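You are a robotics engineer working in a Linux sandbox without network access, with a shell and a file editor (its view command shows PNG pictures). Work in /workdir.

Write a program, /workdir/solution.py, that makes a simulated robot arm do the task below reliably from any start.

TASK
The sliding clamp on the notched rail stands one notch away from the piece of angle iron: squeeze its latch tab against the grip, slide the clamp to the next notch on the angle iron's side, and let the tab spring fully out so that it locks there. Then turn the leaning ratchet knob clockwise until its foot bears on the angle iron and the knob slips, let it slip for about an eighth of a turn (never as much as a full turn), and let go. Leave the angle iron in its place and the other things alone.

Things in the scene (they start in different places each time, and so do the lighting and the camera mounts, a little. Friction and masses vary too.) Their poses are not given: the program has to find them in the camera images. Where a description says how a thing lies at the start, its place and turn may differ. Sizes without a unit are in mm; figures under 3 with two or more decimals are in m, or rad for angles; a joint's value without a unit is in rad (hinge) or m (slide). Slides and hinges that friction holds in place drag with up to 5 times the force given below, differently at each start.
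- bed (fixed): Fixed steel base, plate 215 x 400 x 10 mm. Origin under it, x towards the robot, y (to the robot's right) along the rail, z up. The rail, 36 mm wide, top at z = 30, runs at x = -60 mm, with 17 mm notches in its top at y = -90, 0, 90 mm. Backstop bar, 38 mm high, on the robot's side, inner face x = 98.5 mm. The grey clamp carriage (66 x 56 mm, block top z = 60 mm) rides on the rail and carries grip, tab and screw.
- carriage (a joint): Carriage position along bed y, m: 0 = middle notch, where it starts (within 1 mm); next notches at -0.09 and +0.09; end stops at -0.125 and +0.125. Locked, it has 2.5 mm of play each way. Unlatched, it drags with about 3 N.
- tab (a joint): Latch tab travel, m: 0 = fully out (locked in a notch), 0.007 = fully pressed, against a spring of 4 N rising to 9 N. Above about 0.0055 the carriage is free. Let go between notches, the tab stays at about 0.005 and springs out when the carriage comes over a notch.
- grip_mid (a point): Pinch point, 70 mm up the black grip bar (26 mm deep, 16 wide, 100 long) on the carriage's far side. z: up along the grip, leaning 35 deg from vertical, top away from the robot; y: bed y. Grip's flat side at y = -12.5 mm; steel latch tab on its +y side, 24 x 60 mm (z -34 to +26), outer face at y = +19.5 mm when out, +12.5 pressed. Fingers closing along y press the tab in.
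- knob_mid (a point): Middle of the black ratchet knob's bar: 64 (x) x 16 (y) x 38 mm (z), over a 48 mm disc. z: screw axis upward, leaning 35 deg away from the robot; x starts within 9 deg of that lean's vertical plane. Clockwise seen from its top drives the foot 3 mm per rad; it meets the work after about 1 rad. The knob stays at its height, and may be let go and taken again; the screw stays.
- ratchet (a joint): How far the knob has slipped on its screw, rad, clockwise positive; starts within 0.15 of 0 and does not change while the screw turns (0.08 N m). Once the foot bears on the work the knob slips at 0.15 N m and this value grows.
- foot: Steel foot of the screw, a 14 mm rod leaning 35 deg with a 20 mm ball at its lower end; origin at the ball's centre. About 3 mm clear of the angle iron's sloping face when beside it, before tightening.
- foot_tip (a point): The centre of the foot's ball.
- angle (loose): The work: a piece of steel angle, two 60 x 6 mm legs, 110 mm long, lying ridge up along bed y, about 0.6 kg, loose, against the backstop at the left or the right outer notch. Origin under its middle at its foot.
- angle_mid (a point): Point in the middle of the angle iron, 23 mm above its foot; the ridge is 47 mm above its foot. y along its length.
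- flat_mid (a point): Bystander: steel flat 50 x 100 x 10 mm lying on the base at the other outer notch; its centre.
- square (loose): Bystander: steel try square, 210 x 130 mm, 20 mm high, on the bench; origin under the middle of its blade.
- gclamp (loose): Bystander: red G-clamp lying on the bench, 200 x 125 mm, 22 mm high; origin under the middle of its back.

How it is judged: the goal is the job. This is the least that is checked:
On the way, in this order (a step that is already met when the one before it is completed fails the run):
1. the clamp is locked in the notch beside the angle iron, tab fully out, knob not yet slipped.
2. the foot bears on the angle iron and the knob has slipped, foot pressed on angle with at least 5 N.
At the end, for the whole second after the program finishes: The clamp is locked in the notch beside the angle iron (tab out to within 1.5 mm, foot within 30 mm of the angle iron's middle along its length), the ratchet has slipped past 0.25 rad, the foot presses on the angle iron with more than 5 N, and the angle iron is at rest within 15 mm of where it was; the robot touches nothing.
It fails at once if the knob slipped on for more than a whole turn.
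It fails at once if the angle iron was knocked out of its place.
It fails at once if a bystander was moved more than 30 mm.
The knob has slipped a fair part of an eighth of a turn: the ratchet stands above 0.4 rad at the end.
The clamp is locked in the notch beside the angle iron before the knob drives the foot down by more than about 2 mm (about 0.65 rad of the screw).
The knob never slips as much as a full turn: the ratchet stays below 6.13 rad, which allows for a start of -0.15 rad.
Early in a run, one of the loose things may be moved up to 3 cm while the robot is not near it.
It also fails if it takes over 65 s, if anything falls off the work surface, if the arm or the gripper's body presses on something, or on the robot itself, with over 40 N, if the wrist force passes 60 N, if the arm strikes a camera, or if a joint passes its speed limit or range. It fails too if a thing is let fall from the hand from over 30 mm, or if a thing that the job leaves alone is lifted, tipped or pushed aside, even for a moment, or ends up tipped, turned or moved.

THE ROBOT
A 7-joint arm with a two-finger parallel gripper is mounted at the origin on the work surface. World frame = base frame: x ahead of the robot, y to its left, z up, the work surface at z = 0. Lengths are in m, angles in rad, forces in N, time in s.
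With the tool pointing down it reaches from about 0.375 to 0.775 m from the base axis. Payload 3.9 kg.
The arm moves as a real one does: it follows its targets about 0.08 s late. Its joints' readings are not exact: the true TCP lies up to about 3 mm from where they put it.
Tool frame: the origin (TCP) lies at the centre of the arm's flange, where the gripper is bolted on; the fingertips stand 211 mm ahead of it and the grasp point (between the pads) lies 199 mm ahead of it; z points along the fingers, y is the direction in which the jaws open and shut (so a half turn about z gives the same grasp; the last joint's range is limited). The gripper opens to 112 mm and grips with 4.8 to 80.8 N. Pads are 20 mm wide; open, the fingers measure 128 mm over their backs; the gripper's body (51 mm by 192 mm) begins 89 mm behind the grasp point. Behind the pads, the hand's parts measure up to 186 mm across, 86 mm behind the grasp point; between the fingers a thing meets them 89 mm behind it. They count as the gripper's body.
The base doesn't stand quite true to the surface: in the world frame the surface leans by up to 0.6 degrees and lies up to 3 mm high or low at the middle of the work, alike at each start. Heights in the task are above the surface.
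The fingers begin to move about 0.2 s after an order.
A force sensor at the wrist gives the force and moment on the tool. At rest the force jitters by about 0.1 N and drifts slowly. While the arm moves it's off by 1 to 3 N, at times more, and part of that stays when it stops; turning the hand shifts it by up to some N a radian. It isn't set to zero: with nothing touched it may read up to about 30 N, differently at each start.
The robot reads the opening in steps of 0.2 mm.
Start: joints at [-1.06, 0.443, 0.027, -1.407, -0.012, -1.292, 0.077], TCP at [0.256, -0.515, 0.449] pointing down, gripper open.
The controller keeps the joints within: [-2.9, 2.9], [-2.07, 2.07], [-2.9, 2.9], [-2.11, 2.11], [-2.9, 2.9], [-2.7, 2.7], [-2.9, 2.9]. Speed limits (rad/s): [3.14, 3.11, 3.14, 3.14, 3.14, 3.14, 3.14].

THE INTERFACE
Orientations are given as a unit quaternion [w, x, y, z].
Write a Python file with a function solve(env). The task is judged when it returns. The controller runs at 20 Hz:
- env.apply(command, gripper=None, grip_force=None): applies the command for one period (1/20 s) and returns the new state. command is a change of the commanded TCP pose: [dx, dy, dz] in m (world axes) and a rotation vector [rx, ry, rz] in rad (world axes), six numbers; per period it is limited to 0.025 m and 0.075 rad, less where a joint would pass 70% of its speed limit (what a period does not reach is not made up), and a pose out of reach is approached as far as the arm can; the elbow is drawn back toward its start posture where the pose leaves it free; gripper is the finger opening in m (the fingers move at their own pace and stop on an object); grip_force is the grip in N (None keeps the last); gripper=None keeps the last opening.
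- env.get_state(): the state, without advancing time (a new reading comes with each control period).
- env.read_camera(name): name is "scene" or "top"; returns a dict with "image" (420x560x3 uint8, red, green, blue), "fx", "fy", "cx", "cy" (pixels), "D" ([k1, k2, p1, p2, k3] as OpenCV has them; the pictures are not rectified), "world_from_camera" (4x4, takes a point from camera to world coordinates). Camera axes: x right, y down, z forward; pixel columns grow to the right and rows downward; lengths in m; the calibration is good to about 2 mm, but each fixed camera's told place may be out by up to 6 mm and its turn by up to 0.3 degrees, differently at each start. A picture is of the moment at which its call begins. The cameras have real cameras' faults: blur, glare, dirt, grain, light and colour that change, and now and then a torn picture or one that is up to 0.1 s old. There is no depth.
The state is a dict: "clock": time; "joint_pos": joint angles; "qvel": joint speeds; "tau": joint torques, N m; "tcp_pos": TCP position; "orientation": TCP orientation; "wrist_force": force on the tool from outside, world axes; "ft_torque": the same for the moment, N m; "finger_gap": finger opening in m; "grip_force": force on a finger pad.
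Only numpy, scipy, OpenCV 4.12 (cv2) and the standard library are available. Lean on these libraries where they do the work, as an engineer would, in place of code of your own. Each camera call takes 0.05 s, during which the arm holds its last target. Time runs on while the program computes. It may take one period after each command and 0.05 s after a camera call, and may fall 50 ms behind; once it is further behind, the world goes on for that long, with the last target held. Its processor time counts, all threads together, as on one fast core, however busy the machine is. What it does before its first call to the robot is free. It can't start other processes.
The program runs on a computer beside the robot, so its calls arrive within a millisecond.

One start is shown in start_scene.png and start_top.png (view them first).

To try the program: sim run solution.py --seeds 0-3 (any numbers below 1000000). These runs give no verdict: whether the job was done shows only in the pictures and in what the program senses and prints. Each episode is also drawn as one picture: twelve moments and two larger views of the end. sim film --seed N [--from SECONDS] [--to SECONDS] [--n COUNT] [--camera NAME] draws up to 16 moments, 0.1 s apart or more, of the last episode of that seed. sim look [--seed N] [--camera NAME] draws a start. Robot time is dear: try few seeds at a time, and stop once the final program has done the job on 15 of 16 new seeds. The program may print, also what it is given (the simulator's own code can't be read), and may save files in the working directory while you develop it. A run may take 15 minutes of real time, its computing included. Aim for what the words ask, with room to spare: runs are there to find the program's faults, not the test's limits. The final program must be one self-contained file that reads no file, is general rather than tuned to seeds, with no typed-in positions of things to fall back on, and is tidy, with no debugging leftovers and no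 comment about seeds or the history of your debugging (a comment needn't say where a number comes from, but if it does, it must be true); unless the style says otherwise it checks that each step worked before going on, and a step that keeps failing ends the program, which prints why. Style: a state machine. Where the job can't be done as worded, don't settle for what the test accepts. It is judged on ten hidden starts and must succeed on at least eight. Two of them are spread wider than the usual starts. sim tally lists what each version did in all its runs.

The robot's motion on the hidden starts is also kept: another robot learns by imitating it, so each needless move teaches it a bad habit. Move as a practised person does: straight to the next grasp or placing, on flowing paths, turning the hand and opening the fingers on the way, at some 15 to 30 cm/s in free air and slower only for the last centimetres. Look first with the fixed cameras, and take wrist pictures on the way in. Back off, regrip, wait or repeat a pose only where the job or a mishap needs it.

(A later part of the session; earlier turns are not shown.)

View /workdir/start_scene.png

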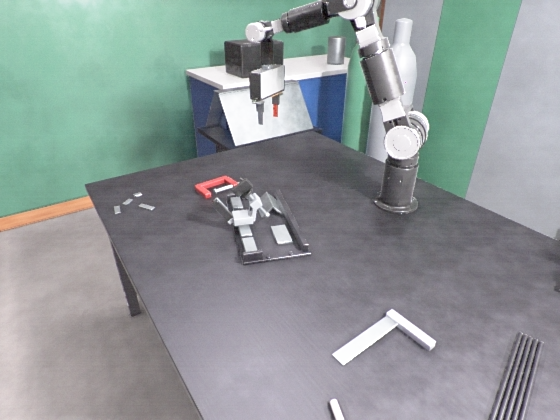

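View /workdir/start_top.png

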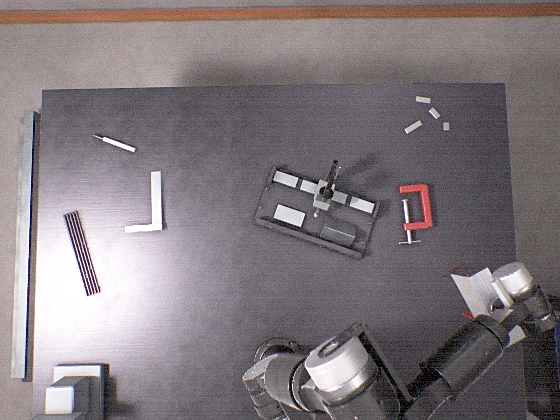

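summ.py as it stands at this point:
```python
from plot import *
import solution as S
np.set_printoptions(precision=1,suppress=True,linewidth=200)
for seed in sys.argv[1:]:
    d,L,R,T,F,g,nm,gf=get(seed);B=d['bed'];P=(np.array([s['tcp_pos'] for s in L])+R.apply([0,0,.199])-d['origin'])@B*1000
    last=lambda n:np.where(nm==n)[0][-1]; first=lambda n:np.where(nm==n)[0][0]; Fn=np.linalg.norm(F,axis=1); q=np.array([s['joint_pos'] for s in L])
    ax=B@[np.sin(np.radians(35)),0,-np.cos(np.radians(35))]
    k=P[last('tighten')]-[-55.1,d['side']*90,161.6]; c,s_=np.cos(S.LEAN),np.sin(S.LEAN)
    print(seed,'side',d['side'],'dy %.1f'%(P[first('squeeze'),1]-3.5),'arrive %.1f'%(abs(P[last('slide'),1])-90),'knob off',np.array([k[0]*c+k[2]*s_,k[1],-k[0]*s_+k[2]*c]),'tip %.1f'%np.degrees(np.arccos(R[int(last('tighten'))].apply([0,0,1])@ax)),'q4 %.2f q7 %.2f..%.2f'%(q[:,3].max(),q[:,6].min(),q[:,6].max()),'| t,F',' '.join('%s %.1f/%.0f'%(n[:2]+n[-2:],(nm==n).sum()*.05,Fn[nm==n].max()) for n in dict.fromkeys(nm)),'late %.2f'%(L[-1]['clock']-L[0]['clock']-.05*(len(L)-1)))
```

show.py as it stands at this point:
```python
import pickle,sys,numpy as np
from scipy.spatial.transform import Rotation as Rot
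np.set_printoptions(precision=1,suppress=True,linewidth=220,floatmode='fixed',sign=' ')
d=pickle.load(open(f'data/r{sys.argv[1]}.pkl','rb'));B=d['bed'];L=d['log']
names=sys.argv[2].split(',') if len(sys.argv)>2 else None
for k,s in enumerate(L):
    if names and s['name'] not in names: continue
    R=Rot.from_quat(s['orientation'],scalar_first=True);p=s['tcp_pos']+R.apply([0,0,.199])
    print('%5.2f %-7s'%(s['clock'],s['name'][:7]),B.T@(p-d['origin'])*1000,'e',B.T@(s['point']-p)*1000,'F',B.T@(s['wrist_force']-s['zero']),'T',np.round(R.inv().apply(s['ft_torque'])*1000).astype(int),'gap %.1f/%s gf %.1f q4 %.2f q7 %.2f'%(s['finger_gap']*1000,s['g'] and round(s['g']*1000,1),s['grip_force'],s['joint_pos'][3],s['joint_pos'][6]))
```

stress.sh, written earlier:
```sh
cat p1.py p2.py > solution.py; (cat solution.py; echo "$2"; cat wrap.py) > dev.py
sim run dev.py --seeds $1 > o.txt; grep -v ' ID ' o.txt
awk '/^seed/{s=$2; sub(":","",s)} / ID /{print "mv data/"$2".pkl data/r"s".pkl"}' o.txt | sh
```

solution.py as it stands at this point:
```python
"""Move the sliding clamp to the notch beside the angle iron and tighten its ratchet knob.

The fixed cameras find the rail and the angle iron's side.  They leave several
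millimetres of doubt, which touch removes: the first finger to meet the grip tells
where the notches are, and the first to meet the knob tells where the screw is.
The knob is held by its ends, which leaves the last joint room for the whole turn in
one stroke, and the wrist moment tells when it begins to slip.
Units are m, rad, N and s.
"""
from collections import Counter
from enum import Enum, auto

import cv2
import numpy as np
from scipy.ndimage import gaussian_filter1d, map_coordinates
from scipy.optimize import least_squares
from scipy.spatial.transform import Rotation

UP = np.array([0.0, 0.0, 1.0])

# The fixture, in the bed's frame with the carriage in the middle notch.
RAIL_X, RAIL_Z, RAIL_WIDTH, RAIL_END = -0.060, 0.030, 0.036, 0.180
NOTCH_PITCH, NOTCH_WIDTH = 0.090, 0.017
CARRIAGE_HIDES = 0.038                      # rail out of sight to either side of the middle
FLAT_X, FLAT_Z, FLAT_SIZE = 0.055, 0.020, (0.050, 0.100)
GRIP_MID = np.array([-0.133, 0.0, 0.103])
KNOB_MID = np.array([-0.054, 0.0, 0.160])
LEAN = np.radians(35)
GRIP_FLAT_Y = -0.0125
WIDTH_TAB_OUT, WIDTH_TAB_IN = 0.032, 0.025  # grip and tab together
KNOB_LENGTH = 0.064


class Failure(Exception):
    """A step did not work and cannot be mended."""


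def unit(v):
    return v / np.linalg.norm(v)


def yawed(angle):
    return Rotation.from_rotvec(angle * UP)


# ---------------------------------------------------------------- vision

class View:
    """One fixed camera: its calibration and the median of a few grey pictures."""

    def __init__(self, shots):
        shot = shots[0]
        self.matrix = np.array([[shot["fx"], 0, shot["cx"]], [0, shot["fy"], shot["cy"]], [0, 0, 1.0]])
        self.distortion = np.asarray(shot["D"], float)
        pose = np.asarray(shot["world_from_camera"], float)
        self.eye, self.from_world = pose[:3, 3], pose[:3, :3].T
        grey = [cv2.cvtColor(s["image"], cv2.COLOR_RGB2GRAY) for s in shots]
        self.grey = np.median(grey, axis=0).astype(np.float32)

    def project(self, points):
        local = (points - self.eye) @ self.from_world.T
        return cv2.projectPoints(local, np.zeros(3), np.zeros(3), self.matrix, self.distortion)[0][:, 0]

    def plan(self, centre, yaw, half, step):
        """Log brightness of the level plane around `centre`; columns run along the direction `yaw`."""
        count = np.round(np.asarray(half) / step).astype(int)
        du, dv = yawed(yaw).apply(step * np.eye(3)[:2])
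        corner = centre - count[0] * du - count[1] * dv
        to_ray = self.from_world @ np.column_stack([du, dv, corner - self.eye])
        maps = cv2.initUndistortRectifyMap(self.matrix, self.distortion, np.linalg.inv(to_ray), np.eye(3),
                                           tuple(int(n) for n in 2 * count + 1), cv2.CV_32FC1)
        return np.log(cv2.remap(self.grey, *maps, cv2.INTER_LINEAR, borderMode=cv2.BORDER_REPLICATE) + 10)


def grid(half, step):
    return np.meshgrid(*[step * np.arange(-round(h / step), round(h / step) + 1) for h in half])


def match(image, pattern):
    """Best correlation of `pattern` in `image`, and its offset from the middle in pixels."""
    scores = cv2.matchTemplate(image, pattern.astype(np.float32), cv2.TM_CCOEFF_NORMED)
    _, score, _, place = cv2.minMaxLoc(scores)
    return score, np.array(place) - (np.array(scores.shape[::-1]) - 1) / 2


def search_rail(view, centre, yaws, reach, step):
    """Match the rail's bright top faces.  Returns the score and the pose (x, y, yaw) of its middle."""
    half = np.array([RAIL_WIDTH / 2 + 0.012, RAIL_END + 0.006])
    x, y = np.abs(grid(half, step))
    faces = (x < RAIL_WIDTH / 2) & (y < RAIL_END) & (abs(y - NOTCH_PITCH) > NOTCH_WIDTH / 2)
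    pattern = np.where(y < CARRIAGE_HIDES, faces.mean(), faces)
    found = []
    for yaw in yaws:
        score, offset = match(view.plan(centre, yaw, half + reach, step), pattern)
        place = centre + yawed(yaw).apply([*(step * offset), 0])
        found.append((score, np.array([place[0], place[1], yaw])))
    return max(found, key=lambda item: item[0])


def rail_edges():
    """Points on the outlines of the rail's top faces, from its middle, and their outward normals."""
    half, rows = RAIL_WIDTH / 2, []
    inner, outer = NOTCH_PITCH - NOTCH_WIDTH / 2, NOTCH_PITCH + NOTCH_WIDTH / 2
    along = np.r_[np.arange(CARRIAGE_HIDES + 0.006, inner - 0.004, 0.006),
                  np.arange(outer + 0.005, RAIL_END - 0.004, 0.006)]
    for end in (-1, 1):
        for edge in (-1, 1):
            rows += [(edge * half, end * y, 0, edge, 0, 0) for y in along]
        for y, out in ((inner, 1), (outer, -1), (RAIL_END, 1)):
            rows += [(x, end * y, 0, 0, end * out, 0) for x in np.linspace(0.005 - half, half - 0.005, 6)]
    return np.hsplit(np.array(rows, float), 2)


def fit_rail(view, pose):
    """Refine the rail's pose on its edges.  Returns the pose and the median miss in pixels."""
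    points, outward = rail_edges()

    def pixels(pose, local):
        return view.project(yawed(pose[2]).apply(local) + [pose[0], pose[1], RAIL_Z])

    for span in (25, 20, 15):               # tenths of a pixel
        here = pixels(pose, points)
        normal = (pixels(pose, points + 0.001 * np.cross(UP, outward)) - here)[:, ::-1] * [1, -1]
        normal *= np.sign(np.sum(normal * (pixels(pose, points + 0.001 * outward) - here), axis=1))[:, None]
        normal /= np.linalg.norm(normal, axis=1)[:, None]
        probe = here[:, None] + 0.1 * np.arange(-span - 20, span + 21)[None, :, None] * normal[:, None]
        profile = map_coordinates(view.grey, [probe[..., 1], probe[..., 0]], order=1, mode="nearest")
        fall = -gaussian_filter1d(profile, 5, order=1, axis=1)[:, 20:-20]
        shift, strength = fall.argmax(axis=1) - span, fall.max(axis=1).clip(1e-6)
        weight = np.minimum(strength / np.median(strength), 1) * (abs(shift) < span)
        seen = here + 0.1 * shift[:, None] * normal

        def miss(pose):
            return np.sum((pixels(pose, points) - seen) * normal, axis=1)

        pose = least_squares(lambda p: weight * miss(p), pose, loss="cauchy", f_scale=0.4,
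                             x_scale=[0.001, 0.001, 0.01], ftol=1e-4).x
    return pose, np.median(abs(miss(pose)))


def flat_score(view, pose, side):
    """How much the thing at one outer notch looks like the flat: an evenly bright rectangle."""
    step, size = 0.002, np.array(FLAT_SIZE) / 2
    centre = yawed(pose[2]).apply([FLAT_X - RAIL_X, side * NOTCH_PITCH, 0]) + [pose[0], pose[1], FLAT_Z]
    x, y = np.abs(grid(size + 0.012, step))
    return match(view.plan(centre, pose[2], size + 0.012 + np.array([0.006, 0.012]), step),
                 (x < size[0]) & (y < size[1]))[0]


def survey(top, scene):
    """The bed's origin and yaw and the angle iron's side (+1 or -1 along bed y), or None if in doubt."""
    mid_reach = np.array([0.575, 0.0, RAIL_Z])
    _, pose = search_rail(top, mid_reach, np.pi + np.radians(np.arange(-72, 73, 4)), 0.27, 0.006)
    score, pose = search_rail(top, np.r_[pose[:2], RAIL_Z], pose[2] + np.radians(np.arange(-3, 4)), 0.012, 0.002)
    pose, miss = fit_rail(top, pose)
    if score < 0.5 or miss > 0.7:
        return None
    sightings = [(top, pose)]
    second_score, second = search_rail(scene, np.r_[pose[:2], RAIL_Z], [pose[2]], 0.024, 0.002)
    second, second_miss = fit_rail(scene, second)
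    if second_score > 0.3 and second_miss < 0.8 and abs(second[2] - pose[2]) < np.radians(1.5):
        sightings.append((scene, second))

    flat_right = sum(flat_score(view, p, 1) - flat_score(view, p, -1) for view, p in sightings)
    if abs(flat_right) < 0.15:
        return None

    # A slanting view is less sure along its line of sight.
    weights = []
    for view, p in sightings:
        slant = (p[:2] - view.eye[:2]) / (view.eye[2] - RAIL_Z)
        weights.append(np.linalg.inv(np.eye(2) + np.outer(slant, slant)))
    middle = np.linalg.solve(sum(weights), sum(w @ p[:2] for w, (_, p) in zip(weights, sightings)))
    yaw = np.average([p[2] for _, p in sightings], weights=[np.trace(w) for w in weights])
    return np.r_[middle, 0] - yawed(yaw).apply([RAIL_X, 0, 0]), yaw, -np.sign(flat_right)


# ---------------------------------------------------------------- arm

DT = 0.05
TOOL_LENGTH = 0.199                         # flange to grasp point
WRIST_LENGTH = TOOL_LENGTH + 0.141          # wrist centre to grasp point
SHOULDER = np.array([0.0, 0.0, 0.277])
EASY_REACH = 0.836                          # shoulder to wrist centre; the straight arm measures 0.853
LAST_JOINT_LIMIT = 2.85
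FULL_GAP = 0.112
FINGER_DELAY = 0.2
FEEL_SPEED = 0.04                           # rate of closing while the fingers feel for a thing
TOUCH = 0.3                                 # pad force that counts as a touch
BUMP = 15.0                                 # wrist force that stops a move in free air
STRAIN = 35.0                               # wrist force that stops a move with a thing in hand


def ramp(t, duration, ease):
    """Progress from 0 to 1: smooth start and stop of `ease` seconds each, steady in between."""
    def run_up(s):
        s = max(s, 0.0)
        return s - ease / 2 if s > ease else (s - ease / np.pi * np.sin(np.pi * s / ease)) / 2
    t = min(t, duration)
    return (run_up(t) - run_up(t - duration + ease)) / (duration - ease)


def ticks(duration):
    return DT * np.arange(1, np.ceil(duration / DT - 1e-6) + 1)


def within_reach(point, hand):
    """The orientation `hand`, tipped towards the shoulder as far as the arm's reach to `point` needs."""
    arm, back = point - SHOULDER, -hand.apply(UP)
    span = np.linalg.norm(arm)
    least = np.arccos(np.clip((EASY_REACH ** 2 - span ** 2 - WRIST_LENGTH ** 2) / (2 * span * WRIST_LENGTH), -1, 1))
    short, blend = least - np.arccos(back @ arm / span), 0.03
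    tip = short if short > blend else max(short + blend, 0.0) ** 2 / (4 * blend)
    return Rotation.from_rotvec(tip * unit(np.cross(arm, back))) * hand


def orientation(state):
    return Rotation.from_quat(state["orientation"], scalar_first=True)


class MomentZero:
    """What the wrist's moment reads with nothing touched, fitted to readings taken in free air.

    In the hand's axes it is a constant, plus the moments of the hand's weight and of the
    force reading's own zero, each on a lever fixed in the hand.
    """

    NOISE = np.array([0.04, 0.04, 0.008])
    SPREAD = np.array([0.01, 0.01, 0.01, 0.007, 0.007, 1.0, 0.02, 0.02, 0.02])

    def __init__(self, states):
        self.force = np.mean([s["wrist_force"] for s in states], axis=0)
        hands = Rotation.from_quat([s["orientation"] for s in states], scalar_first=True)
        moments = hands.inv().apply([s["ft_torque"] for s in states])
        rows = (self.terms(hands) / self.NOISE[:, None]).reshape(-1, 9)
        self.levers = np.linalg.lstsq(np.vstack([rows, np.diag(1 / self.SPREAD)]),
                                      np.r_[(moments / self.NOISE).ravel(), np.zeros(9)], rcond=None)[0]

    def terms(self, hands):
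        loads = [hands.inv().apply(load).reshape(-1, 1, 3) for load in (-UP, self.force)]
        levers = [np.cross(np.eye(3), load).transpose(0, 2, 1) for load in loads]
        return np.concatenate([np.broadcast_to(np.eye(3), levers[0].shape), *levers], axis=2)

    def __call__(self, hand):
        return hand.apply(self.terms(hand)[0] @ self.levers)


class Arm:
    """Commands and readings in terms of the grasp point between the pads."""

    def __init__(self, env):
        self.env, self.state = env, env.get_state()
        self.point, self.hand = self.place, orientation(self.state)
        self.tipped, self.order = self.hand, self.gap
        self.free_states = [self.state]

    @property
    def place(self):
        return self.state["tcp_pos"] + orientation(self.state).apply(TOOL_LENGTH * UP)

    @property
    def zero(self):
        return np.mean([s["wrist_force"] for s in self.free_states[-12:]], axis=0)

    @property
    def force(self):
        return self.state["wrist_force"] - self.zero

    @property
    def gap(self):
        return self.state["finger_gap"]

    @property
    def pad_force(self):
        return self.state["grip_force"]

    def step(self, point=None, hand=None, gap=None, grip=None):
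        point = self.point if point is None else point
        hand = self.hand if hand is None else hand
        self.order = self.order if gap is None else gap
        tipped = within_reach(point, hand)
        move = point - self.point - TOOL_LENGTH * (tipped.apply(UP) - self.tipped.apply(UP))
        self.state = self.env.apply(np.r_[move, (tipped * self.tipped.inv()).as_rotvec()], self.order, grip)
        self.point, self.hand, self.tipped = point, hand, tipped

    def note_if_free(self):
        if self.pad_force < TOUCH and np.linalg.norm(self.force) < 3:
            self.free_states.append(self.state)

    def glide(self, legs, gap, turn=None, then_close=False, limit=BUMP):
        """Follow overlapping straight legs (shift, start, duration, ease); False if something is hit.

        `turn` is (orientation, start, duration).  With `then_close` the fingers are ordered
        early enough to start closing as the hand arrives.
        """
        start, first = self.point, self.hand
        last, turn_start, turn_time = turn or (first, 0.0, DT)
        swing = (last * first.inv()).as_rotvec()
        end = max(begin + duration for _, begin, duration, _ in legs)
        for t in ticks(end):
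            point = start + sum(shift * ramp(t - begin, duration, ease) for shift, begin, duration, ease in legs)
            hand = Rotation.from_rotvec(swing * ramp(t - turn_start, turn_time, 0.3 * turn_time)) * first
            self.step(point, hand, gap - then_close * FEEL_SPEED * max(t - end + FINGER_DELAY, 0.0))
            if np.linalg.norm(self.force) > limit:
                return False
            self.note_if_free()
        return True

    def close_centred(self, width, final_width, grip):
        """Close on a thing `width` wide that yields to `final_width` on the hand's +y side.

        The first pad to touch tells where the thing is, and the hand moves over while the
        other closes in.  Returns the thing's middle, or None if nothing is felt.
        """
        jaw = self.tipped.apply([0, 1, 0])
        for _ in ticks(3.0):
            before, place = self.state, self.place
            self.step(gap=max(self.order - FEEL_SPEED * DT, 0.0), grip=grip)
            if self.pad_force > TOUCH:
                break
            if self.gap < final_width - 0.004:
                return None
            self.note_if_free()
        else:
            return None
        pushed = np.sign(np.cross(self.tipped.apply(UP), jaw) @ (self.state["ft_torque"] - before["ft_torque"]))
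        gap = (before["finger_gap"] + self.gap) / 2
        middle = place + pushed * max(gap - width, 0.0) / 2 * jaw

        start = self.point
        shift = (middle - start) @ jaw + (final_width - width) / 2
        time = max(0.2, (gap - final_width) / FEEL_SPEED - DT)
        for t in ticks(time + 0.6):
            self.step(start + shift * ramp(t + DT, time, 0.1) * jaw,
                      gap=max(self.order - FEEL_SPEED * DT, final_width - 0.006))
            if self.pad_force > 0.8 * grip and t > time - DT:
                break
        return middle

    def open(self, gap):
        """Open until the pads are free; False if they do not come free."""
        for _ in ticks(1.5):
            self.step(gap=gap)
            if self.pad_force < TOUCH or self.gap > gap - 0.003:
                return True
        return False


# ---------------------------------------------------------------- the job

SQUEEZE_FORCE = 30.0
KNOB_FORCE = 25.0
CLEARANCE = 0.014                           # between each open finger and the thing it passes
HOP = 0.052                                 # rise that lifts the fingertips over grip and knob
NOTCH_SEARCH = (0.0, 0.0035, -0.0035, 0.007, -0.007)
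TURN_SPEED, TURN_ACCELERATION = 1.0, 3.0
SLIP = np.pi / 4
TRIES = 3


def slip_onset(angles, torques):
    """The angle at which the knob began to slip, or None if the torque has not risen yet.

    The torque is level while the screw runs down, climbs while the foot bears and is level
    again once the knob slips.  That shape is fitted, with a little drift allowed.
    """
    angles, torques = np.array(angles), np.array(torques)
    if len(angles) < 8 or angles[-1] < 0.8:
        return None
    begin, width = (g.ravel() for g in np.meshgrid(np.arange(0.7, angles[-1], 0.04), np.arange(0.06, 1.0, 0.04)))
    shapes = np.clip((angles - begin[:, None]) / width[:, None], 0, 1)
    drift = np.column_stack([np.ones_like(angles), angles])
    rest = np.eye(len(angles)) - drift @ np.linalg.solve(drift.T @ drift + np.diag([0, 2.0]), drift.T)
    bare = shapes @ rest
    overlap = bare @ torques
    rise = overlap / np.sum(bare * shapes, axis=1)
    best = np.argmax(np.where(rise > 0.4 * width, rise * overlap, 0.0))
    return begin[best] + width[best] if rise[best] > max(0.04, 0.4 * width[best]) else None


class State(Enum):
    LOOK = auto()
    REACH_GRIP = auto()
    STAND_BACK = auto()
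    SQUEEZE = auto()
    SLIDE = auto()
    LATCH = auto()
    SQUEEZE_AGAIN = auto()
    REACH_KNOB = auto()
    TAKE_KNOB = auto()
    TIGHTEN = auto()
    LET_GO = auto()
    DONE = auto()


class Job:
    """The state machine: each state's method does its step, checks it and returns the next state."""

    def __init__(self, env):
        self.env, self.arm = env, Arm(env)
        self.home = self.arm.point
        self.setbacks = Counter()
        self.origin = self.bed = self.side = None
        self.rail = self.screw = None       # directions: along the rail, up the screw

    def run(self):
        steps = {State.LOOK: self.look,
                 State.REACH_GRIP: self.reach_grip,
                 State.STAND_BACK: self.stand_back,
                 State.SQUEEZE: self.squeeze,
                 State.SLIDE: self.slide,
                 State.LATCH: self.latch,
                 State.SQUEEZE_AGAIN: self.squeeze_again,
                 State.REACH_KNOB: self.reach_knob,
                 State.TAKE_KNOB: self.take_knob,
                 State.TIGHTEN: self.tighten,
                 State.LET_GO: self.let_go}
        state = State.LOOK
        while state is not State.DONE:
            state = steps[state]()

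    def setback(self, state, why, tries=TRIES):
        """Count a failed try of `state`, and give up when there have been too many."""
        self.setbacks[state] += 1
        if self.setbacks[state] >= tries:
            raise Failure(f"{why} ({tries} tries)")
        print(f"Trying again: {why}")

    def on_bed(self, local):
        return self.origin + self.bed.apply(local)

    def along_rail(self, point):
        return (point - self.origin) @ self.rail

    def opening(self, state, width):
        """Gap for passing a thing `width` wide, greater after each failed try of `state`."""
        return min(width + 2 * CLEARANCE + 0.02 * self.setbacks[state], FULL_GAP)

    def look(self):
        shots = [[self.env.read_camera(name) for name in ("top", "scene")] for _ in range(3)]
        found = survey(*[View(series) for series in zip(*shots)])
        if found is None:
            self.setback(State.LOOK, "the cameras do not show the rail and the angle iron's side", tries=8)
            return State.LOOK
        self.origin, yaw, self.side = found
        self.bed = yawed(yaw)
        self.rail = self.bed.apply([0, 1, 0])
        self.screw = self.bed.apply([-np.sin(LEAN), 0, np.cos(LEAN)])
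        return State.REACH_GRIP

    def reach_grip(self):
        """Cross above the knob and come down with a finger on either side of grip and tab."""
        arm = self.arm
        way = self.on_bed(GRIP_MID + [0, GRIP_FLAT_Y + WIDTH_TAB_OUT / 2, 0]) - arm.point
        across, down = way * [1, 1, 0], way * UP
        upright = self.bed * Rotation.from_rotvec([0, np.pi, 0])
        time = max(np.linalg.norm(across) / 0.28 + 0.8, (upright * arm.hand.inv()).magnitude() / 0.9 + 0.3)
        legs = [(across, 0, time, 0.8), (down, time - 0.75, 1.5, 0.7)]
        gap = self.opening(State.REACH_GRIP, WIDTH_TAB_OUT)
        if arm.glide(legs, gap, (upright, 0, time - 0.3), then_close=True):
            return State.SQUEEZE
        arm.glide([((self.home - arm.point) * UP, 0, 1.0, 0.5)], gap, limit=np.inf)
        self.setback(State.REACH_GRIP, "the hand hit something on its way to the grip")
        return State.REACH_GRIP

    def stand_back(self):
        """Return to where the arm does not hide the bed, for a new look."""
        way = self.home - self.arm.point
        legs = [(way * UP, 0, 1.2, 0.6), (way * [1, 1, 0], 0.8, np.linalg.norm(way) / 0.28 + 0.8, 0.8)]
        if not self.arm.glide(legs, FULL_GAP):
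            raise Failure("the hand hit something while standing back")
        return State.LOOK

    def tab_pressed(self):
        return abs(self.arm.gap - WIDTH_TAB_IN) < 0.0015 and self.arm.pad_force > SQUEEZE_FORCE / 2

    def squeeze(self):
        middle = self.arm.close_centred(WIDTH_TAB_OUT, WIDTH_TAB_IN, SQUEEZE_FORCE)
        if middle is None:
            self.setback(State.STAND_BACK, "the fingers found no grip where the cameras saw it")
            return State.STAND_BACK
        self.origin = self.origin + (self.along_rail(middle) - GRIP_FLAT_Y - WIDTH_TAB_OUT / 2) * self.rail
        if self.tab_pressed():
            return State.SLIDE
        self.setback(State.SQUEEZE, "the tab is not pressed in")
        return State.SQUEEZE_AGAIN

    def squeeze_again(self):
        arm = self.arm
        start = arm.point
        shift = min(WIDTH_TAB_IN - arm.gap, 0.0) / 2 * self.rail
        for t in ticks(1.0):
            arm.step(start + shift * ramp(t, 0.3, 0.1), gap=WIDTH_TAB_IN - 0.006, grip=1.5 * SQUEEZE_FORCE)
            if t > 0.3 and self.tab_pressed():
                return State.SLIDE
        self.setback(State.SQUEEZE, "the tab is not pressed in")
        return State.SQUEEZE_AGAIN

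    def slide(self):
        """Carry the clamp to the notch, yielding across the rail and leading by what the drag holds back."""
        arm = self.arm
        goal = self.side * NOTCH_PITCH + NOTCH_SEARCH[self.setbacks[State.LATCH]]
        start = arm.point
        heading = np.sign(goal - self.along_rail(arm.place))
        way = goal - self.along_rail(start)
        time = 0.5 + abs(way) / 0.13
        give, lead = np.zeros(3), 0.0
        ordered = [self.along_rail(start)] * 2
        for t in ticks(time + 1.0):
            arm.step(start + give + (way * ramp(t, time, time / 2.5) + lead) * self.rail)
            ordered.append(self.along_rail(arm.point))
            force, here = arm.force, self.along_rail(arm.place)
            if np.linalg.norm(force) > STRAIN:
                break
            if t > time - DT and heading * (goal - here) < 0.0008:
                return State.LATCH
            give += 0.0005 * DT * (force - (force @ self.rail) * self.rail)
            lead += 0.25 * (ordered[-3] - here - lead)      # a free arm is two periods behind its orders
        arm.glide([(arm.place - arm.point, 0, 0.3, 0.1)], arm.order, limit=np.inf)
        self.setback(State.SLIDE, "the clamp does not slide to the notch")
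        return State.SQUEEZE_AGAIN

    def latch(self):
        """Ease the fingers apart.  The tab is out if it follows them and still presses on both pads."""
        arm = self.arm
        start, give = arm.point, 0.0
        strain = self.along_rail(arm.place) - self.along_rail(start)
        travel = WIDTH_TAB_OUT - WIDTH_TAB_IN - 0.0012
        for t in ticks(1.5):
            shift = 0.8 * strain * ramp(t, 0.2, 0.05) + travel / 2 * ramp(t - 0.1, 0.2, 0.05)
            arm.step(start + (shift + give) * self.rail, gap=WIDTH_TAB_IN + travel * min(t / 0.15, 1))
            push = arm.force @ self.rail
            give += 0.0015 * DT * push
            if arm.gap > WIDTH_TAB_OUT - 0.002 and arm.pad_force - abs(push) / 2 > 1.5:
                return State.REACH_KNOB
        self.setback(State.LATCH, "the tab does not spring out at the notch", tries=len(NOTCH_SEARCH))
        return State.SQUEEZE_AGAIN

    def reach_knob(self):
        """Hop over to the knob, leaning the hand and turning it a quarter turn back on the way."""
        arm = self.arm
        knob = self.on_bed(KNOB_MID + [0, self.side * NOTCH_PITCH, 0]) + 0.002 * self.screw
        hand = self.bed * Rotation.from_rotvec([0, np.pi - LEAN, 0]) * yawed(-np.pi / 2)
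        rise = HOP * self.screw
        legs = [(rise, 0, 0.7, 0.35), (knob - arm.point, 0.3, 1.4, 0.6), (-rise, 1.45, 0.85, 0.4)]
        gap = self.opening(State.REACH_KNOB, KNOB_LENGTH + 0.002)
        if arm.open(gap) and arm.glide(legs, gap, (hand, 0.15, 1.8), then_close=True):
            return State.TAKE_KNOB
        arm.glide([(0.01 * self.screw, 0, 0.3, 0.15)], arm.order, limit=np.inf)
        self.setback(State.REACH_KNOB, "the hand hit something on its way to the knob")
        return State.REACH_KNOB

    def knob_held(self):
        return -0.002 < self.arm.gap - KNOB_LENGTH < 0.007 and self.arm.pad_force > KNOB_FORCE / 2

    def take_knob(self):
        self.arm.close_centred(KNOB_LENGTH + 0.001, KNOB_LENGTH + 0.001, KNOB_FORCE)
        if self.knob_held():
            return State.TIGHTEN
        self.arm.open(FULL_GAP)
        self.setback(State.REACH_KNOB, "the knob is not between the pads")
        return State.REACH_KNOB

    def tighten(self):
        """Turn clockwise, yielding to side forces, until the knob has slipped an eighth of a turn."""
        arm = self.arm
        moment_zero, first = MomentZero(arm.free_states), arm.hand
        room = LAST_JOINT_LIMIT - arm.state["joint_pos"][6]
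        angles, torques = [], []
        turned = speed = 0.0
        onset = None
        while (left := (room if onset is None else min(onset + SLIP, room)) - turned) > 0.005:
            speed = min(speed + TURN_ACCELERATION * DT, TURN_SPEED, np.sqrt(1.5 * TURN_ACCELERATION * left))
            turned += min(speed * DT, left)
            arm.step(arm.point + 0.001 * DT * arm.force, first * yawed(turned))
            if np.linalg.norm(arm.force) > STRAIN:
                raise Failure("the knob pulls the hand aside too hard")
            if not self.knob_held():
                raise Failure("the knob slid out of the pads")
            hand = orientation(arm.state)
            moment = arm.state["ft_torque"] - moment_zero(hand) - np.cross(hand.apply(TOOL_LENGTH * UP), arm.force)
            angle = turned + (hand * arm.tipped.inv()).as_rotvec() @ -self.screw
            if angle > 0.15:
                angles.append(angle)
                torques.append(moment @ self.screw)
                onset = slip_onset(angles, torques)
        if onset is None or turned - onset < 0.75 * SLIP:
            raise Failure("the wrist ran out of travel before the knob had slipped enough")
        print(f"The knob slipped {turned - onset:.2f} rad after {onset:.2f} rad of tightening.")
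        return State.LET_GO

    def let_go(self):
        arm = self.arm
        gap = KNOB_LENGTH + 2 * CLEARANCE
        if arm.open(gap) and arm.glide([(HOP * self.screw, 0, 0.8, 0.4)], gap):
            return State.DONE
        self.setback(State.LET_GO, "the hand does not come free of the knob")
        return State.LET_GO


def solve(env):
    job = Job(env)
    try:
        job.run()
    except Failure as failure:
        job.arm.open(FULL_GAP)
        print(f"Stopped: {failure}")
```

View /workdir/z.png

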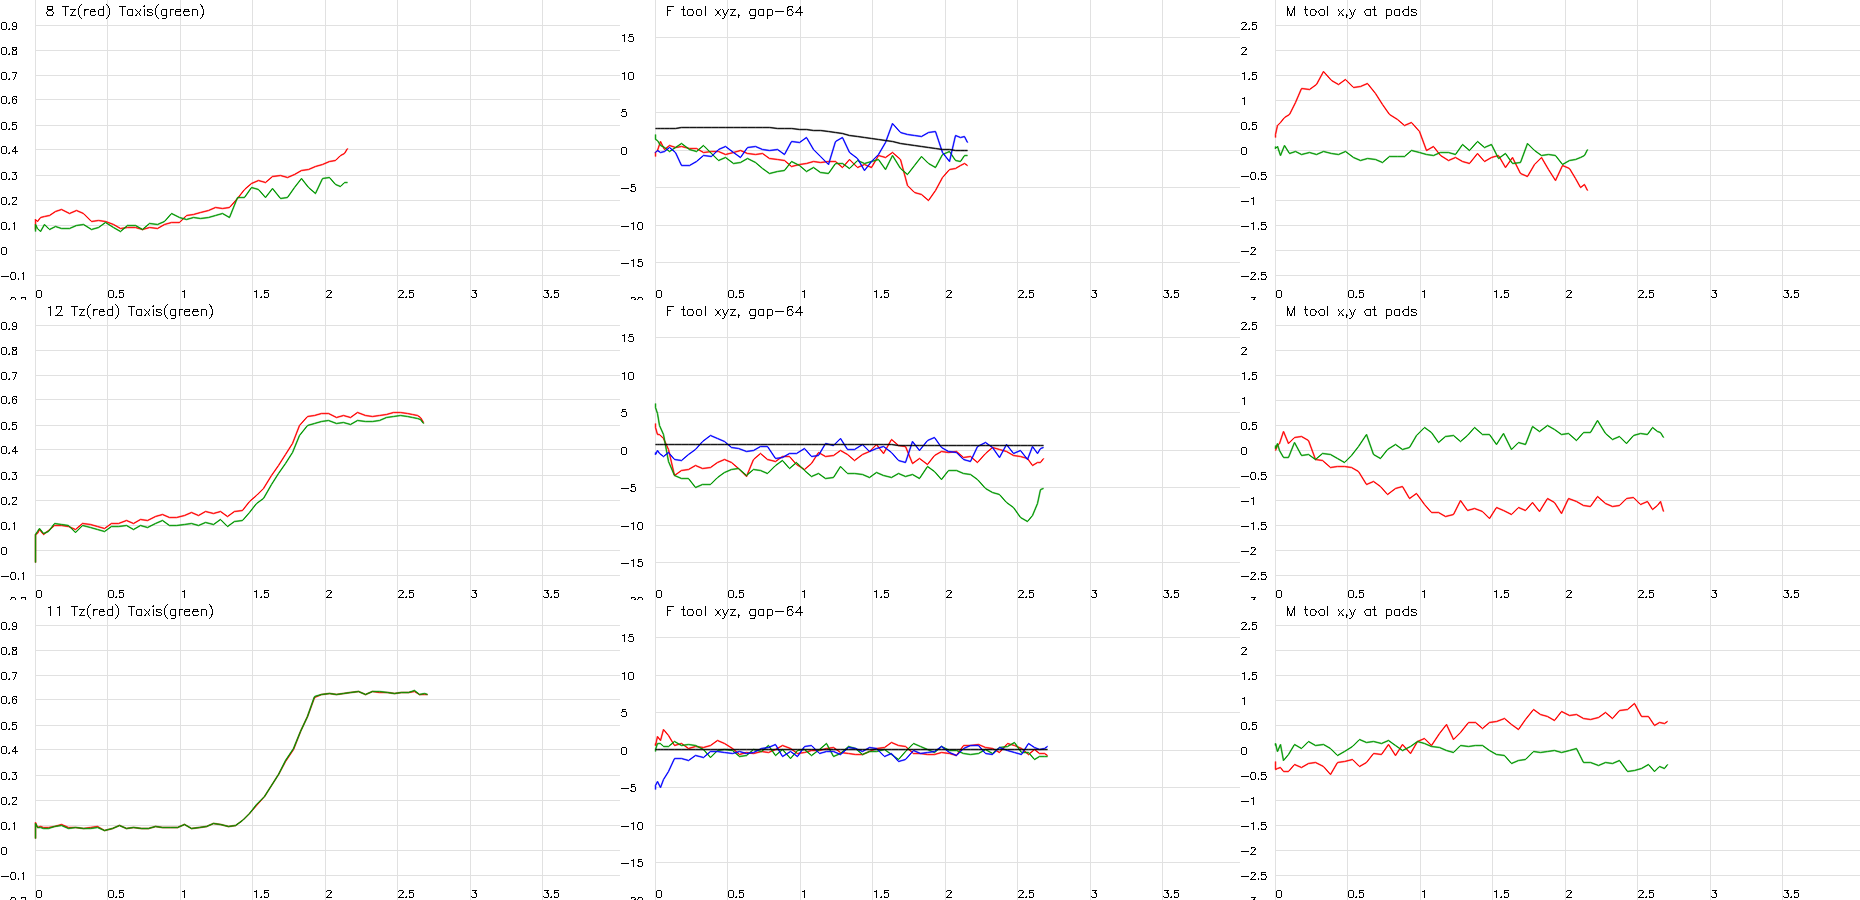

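```bash
cd /workdir; python3 - <<'E'
s=open('p2.py').read()
def rep(a,b):
    global s
    assert s.count(a)==1,a
    s=s.replace(a,b)
rep("turn=None, then_close=False, limit","turn=None, close_early=None, limit")
rep("""With `then_close` the fingers are ordered
        early enough to start closing as the hand arrives.""","""With `close_early` the fingers start
        closing that many seconds before the hand arrives.""")
rep("""        for t in ticks(end):
            point""","""        close_at = np.inf if close_early is None else end - close_early - FINGER_DELAY
        for t in ticks(end):
            point""")
rep("gap - then_close * FEEL_SPEED * max(t - end + FINGER_DELAY, 0.0))","gap - FEEL_SPEED * max(t - close_at, 0.0))")
rep("CLEARANCE = 0.014                           # between each open finger and the thing it passes\n",
    "GRIP_GAP, KNOB_GAP = 0.078, 0.100           # openings that allow for the cameras' doubt\n")
rep('''    def opening(self, state, width):
        """Gap for passing a thing `width` wide, greater after each failed try of `state`."""
        return min(width + 2 * CLEARANCE + 0.02 * self.setbacks[state], FULL_GAP)''','''    def opening(self, state, gap):
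        """`gap`, widened after each failed try of `state`."""
        return min(gap + 0.02 * self.setbacks[state], FULL_GAP)''')
rep("self.opening(State.REACH_GRIP, WIDTH_TAB_OUT)","self.opening(State.REACH_GRIP, GRIP_GAP)")
rep("(upright, 0, time - 0.3), then_close=True","(upright, 0, time - 0.3), close_early=0.45")
rep("self.opening(State.REACH_KNOB, KNOB_LENGTH + 0.002)","self.opening(State.REACH_KNOB, KNOB_GAP)")
rep("(hand, 0.15, 1.8), then_close=True","(hand, 0.15, 1.8), close_early=0.3")
rep("""        gap = KNOB_LENGTH + 2 * CLEARANCE
        if arm.open(gap) and arm.glide([(HOP * self.screw, 0, 0.8, 0.4)], gap):""","""        if arm.open(KNOB_GAP) and arm.glide([(HOP * self.screw, 0, 0.8, 0.4)], KNOB_GAP):""")
rep("ticks(time + 1.0)","ticks(time + 2.5)")
rep("""            if arm.gap > WIDTH_TAB_OUT - 0.002 and arm.pad_force - abs(push) / 2 > 1.5:
                return State.REACH_KNOB
""","""            if arm.gap > WIDTH_TAB_OUT - 0.002:
                if arm.pad_force - abs(push) / 2 > 1.5:
                    return State.REACH_KNOB
                if arm.pad_force < TOUCH:
                    break
""")
rep("angles[-1] < 0.8:","angles[-1] < FREE_TURN + 0.05:")
rep("""    begin, width = (g.ravel() for g in np.meshgrid(np.arange(0.7, angles[-1], 0.04), np.arange(0.06, 1.0, 0.04)))
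""","""    choices = np.meshgrid(np.arange(FREE_TURN, angles[-1], 0.04), np.arange(0.06, 1.0, 0.04))
    begin, width = (choice.ravel() for choice in choices)
""")
rep("SLIP = np.pi / 4\n","FREE_TURN = 1.0                             # turn before the foot can bear on the work\nSLIP = np.pi / 4\n")
open('p2.py','w').write(s)
E
cat p1.py p2.py > solution.py; sed -i 's/rise=.048/rise=.052/; s/,.094)/,.100)/; s/t+.05/t+.07/' clear.py; python3 clear.py
sh stress.sh 11 "
_s=survey
def survey(a,b):
    o,y,s=_s(a,b); return o+yawed(y).apply([0.006,0.019,0]),y,s
"; python3 summ.py 11;  python3 show.py 11 squeeze,slide,latch
```

```text
0.45 max step 0.066
[[ 3  6  9 12 15 18 21 24 27 30 33 33 33 34 33 32 30 29 27 26 25 24 23 22
  23 23 23 24 25 25 26 26 25 24 23 22 22 22 22 22 22 22 22 22 22 22 22]
 [30 30 31 33 37 40 45 50 53 56 57 56 52 48 42 36 30 26 24 22 20 18 17 16
  15 15 15 17 19 22 24 25 25 24 22 20 18 17 17 17 17 17 17 17 17 17 17]]
0.57 max step 0.066
[[ 3  6  9 12 15 18 21 24 27 30 33 33 33 34 33 32 30 29 27 26 25 24 23 23
  23 23 24 26 27 29 30 30 29 28 25 23 22 22 22 22 22 22 22 22 22 22 22]
 [30 30 31 33 37 40 45 50 53 56 57 56 52 48 42 36 30 26 24 22 20 18 17 16
  15 14 14 15 17 18 19 20 19 18 17 16 15 16 16 16 17 17 17 17 17 17 17]]
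0.61 max step 0.065
[[ 3  6  9 12 15 18 21 24 27 30 33 33 33 34 33 32 31 30 29 28 27 27 27 28
  29 31 32 34 35 37 38 38 37 35 32 28 24 22 21 21 21 21 21 21 21 21 21]
 [30 30 31 33 37 40 45 50 53 56 57 56 52 48 42 36 30 26 23 21 19 17 15 13
  11  9  8  8 10 11 12 13 13 12 11 12 12 13 13 13 14 14 14 14 14 14 14]]
seed 11: ran (15.15 s)
  peaks (forces smoothed over 0.04 s; joint_speed as a share of its limit): {'wrist_N': 20.27, 'joint_speed': 0.39}
  printed:
    The knob slipped 0.79 rad after 1.98 rad of tightening.
seed 11 drawn, picture: /workdir/pics/film_28_11.png
1 run
11 side 1.0 dy 13.4 arrive -0.8 knob off [-7.7 -4.6  2.8] tip 0.2 q4 -0.62 q7 -1.07..1.60 | t,F reip 3.5/10 sqze 0.9/15 slde 1.4/22 lach 0.4/8 reob 2.6/10 taob 0.7/16 tien 3.1/5 lego 1.1/22 late 0.00
 3.80 squeeze [-134.5   16.9  105.5] e [ 1.5  4.8 -2.5] F [-0.0 -8.5  7.3] T [ 2485    11    25] gap 57.7/48.5 gf 5.7 q4 -1.32 q7 0.57
 3.85 squeeze [-134.5   15.9  105.4] e [ 1.5  5.8 -2.4] F [ -2.1 -10.8   8.3] T [ 2578   397    71] gap 55.7/46.5 gf 5.3 q4 -1.32 q7 0.57
 3.90 squeeze [-134.4   15.0  105.3] e [ 1.4  5.2 -2.3] F [ -3.8 -11.2   8.9] T [ 2697   863   120] gap 53.8/44.5 gf 5.5 q4 -1.32 q7 0.57
 3.95 squeeze [-134.4   13.9  105.2] e [ 1.4  4.7 -2.2] F [-1.8 -9.1  7.9] T [ 2138   500    78] gap 51.8/42.5 gf 4.4 q4 -1.32 q7 0.57
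 4.00 squeeze [-134.2   12.9  104.7] e [ 1.2  4.2 -1.7] F [-1.3 -7.3  6.0] T [ 1655   210    37] gap 49.7/40.5 gf 3.4 q4 -1.32 q7 0.57
 4.05 squeeze [-134.1   11.9  104.1] e [ 1.1  3.6 -1.1] F [-0.7 -6.0  4.9] T [ 1456   187    43] gap 47.7/38.5 gf 3.0 q4 -1.32 q7 0.57
 4.10 squeeze [-134.0   10.8  103.7] e [ 1.0  3.1 -0.7] F [-1.3 -4.9  3.9] T [ 1278   219    41] gap 45.8/36.5 gf 2.6 q4 -1.31 q7 0.57
 4.15 squeeze [-133.9    9.8  103.4] e [ 0.9  2.5 -0.4] F [-1.0 -3.8  3.1] T [ 1060   236    42] gap 43.6/34.5 gf 2.2 q4 -1.31 q7 0.57
 4.20 squeeze [-133.8    8.8  103.2] e [ 0.8  2.0 -0.2] F [-0.7 -3.4  1.9] T [ 862  230   28] gap 41.7/32.5 gf 1.8 q4 -1.31 q7 0.57
 4.25 squeeze [-133.7    7.8  103.1] e [ 0.7  1.4 -0.1] F [-0.9 -3.4  1.7] T [ 761  308   29] gap 39.7/30.5 gf 1.6 q4 -1.31 q7 0.58
 4.30 squeeze [-133.6    6.8  103.1] e [ 0.6  0.9 -0.1] F [-1.6 -2.9  0.5] T [ 720  405   32] gap 37.8/28.5 gf 1.5 q4 -1.30 q7 0.58
 4.35 squeeze [-133.6    5.7  103.1] e [ 0.6  0.3 -0.1] F [-2.6 -2.7  1.0] T [ 637  437   34] gap 35.6/26.5 gf 1.4 q4 -1.30 q7 0.58
 4.40 squeeze [-133.5    4.7  103.1] e [ 0.5 -0.2 -0.1] F [-2.1 -2.4  0.8] T [ 511  406   30] gap 33.7/24.5 gf 1.1 q4 -1.30 q7 0.58
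 4.45 squeeze [-133.5    3.8  103.1] e [ 0.5 -0.8 -0.1] F [-1.8 -1.3  0.7] T [ 290  451   58] gap 31.7/22.5 gf 6.6 q4 -1.29 q7 0.58
 4.50 squeeze [-133.5    2.8  103.1] e [ 0.5 -1.4 -0.1] F [-2.2 -0.1  1.0] T [ 156  462   34] gap 29.7/20.5 gf 7.6 q4 -1.29 q7 0.58
 4.55 squeeze [-133.5    1.8  103.1] e [ 0.5 -1.6 -0.1] F [-1.9 -0.1  0.8] T [  78  476   25] gap 27.8/19.0 gf 8.6 q4 -1.29 q7 0.59
 4.60 squeeze [-133.5    0.8  103.1] e [ 0.5 -0.8 -0.1] F [-1.8 -1.2  0.7] T [ 312  490   17] gap 25.8/19.0 gf 9.6 q4 -1.29 q7 0.59
 4.65 squeeze [-133.5    0.2  103.1] e [ 0.5 -0.2 -0.1] F [-2.6 -1.4 -0.6] T [265 633 -38] gap 24.5/19.0 gf 29.9 q4 -1.28 q7 0.59
 4.70 slide   [-133.5    0.2  103.1] e [ 0.5 -0.2 -0.1] F [-3.1 -1.8 -1.4] T [343 765 -66] gap 24.5/19.0 gf 29.9 q4 -1.28 q7 0.59
 4.75 slide   [-133.5    0.3  103.1] e [ 0.5 -0.2 -0.1] F [-3.6 -2.8 -2.6] T [ 434  860 -100] gap 24.5/19.0 gf 29.9 q4 -1.28 q7 0.59
 4.80 slide   [-133.5    0.3  103.1] e [ 0.4  0.1 -0.1] F [-4.4 -3.9 -3.2] T [ 653 1054 -132] gap 24.5/19.0 gf 29.9 q4 -1.28 q7 0.59
 4.85 slide   [-133.5    0.3  103.1] e [ 0.3  1.0 -0.2] F [-6.7 -6.5 -4.4] T [1218 1544  -90] gap 24.5/19.0 gf 29.9 q4 -1.28 q7 0.58
 4.90 slide   [-133.5    0.4  103.1] e [ 0.2  2.8 -0.3] F [-6.9 -7.9 -4.3] T [1490 1673  -44] gap 24.5/19.0 gf 29.9 q4 -1.28 q7 0.58
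 4.95 slide   [-133.5    0.5  103.1] e [ 0.1  5.6 -0.3] F [-5.1 -8.2 -1.0] T [ 1534  1159    32] gap 24.5/19.0 gf 29.9 q4 -1.28 q7 0.58
 5.00 slide   [-133.6    1.3  102.9] e [-0.1  9.0 -0.3] F [-2.3 -9.2 19.9] T [ 1980   474   104] gap 24.6/19.0 gf 30.0 q4 -1.29 q7 0.57
 5.05 slide   [-133.6    3.9  102.9] e [-0.2 11.8 -0.3] F [-2.0 -9.7 17.9] T [ 2051   554   196] gap 24.6/19.0 gf 30.0 q4 -1.29 q7 0.56
 5.10 slide   [-133.6    8.8  102.9] e [-0.2 13.5  0.2] F [ -1.8 -10.1  15.0] T [ 2008   783   234] gap 24.6/19.0 gf 30.0 q4 -1.30 q7 0.56
 5.15 slide   [-133.6   15.6  102.9] e [-0.3 14.0  0.6] F [ -2.5 -10.4  12.0] T [ 1902   929   260] gap 24.6/19.0 gf 30.0 q4 -1.31 q7 0.54
 5.20 slide   [-133.6   23.3  102.9] e [-0.3 13.6  1.0] F [-3.6 -9.8  8.2] T [ 1791   981   255] gap 24.6/19.0 gf 30.0 q4 -1.32 q7 0.53
 5.25 slide   [-133.6   31.1  102.9] e [-0.4 12.7  1.3] F [-3.7 -8.0  7.8] T [ 1735   983   251] gap 24.6/19.0 gf 30.0 q4 -1.33 q7 0.52
 5.30 slide   [-133.5   38.5  102.9] e [-0.5 12.1  1.5] F [-3.2 -7.7  6.6] T [ 1714   939   223] gap 24.6/19.0 gf 30.0 q4 -1.34 q7 0.51
 5.35 slide   [-133.5   45.3  102.9] e [-0.6 11.7  1.7] F [-2.7 -9.1  6.0] T [ 1719   906   222] gap 24.6/19.0 gf 30.0 q4 -1.35 q7 0.50
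 5.40 slide   [-133.5   51.7  102.9] e [-0.7 11.6  1.9] F [-3.1 -8.9  5.8] T [ 1735   890   212] gap 24.6/19.0 gf 30.0 q4 -1.35 q7 0.49
 5.45 slide   [-133.5   57.9  102.9] e [-0.7 11.7  2.0] F [-2.9 -8.9  4.4] T [ 1739   892   241] gap 24.6/19.0 gf 30.0 q4 -1.36 q7 0.48
 5.50 slide   [-133.5   64.0  102.9] e [-0.8 11.6  2.2] F [-3.2 -9.3  3.7] T [ 1710   886   222] gap 24.6/19.0 gf 30.0 q4 -1.37 q7 0.47
 5.55 slide   [-133.5   69.9  102.9] e [-0.9 11.2  2.3] F [-2.5 -9.0  3.5] T [ 1653   863   215] gap 24.6/19.0 gf 30.0 q4 -1.37 q7 0.46
 5.60 slide   [-133.5   75.3  102.9] e [-1.0 10.6  2.4] F [-2.3 -7.3  2.8] T [ 1593   820   214] gap 24.5/19.0 gf 30.0 q4 -1.38 q7 0.45
 5.65 slide   [-133.5   80.0  102.9] e [-1.0  9.8  2.5] F [-1.8 -8.0  1.5] T [ 1539   789   189] gap 24.5/19.0 gf 30.0 q4 -1.38 q7 0.45
 5.70 slide   [-133.5   83.6  102.8] e [-1.1  9.0  2.6] F [-2.3 -5.8  1.6] T [ 1491   751   184] gap 24.5/19.0 gf 29.9 q4 -1.39 q7 0.44
 5.75 slide   [-133.5   86.1  102.8] e [-1.1  8.3  2.6] F [-2.0 -6.3  2.2] T [ 1478   728   177] gap 24.5/19.0 gf 29.9 q4 -1.39 q7 0.44
 5.80 slide   [-133.5   87.7  102.8] e [-1.2  7.8  2.7] F [-2.1 -6.5  1.9] T [ 1479   701   173] gap 24.5/19.0 gf 29.9 q4 -1.39 q7 0.43
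 5.85 slide   [-133.5   88.4  102.8] e [-1.3  7.5  2.7] F [-2.1 -6.8  2.0] T [ 1507   701   180] gap 24.5/19.0 gf 29.9 q4 -1.39 q7 0.43
 5.90 slide   [-133.5   88.6  102.8] e [-1.3  7.6  2.8] F [-2.1 -7.6  2.1] T [ 1579   708   190] gap 24.5/19.0 gf 29.9 q4 -1.39 q7 0.43
 5.95 slide   [-133.5   88.7  102.8] e [-1.3  7.7  2.8] F [-2.2 -7.8  1.8] T [ 1572   731   185] gap 24.5/19.0 gf 29.9 q4 -1.39 q7 0.43
 6.00 slide   [-133.5   88.9  102.8] e [-1.4  7.7  2.9] F [-1.9 -7.7  1.4] T [ 1555   717   192] gap 24.5/19.0 gf 29.9 q4 -1.39 q7 0.43
 6.05 slide   [-133.5   89.2  102.8] e [-1.5  7.6  2.9] F [-1.6 -7.7  0.8] T [ 1545   672   185] gap 24.5/19.0 gf 29.9 q4 -1.39 q7 0.43
 6.10 latch   [-133.5   89.5  102.8] e [-1.5  7.5  2.9] F [-1.1 -7.4  0.6] T [ 1534   620   168] gap 24.5/26.9 gf 29.9 q4 -1.39 q7 0.43
 6.15 latch   [-133.5   89.7  102.8] e [-1.5  6.2  2.9] F [-0.6 -7.7  0.4] T [ 1513   530   137] gap 24.5/28.9 gf 29.9 q4 -1.39 q7 0.43
 6.20 latch   [-133.5   89.8  102.8] e [-1.5  3.5  2.9] F [-0.8 -6.5 -0.2] T [ 1344   578   118] gap 24.5/30.8 gf 29.9 q4 -1.39 q7 0.43
 6.25 latch   [-133.5   89.7  102.9] e [-1.6  1.4  2.9] F [-4.5 -2.4 -3.6] T [  317  1333    69] gap 24.5/30.8 gf 29.9 q4 -1.39 q7 0.43
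 6.30 latch   [-133.5   90.4  102.9] e [-1.6  0.2  2.9] F [-2.2  0.4 -3.1] T [   8  529   33] gap 26.1/30.8 gf 8.7 q4 -1.39 q7 0.43
 6.35 latch   [-133.5   91.3  102.9] e [-1.6  0.0  2.8] F [-1.1  1.7 -6.6] T [-232  203   24] gap 27.9/30.8 gf 6.8 q4 -1.39 q7 0.43
 6.40 latch   [-133.4   92.2  103.0] e [-1.6 -0.3  2.8] F [-0.6  4.1 -6.9] T [-813  128    4] gap 29.7/30.8 gf 4.0 q4 -1.39 q7 0.43
 6.45 latch   [-133.5   92.6  103.0] e [-1.6 -0.6  2.8] F [ 1.4  2.5 -7.7] T [-407 -283  -11] gap 30.5/30.8 gf 4.5 q4 -1.39 q7 0.43
```

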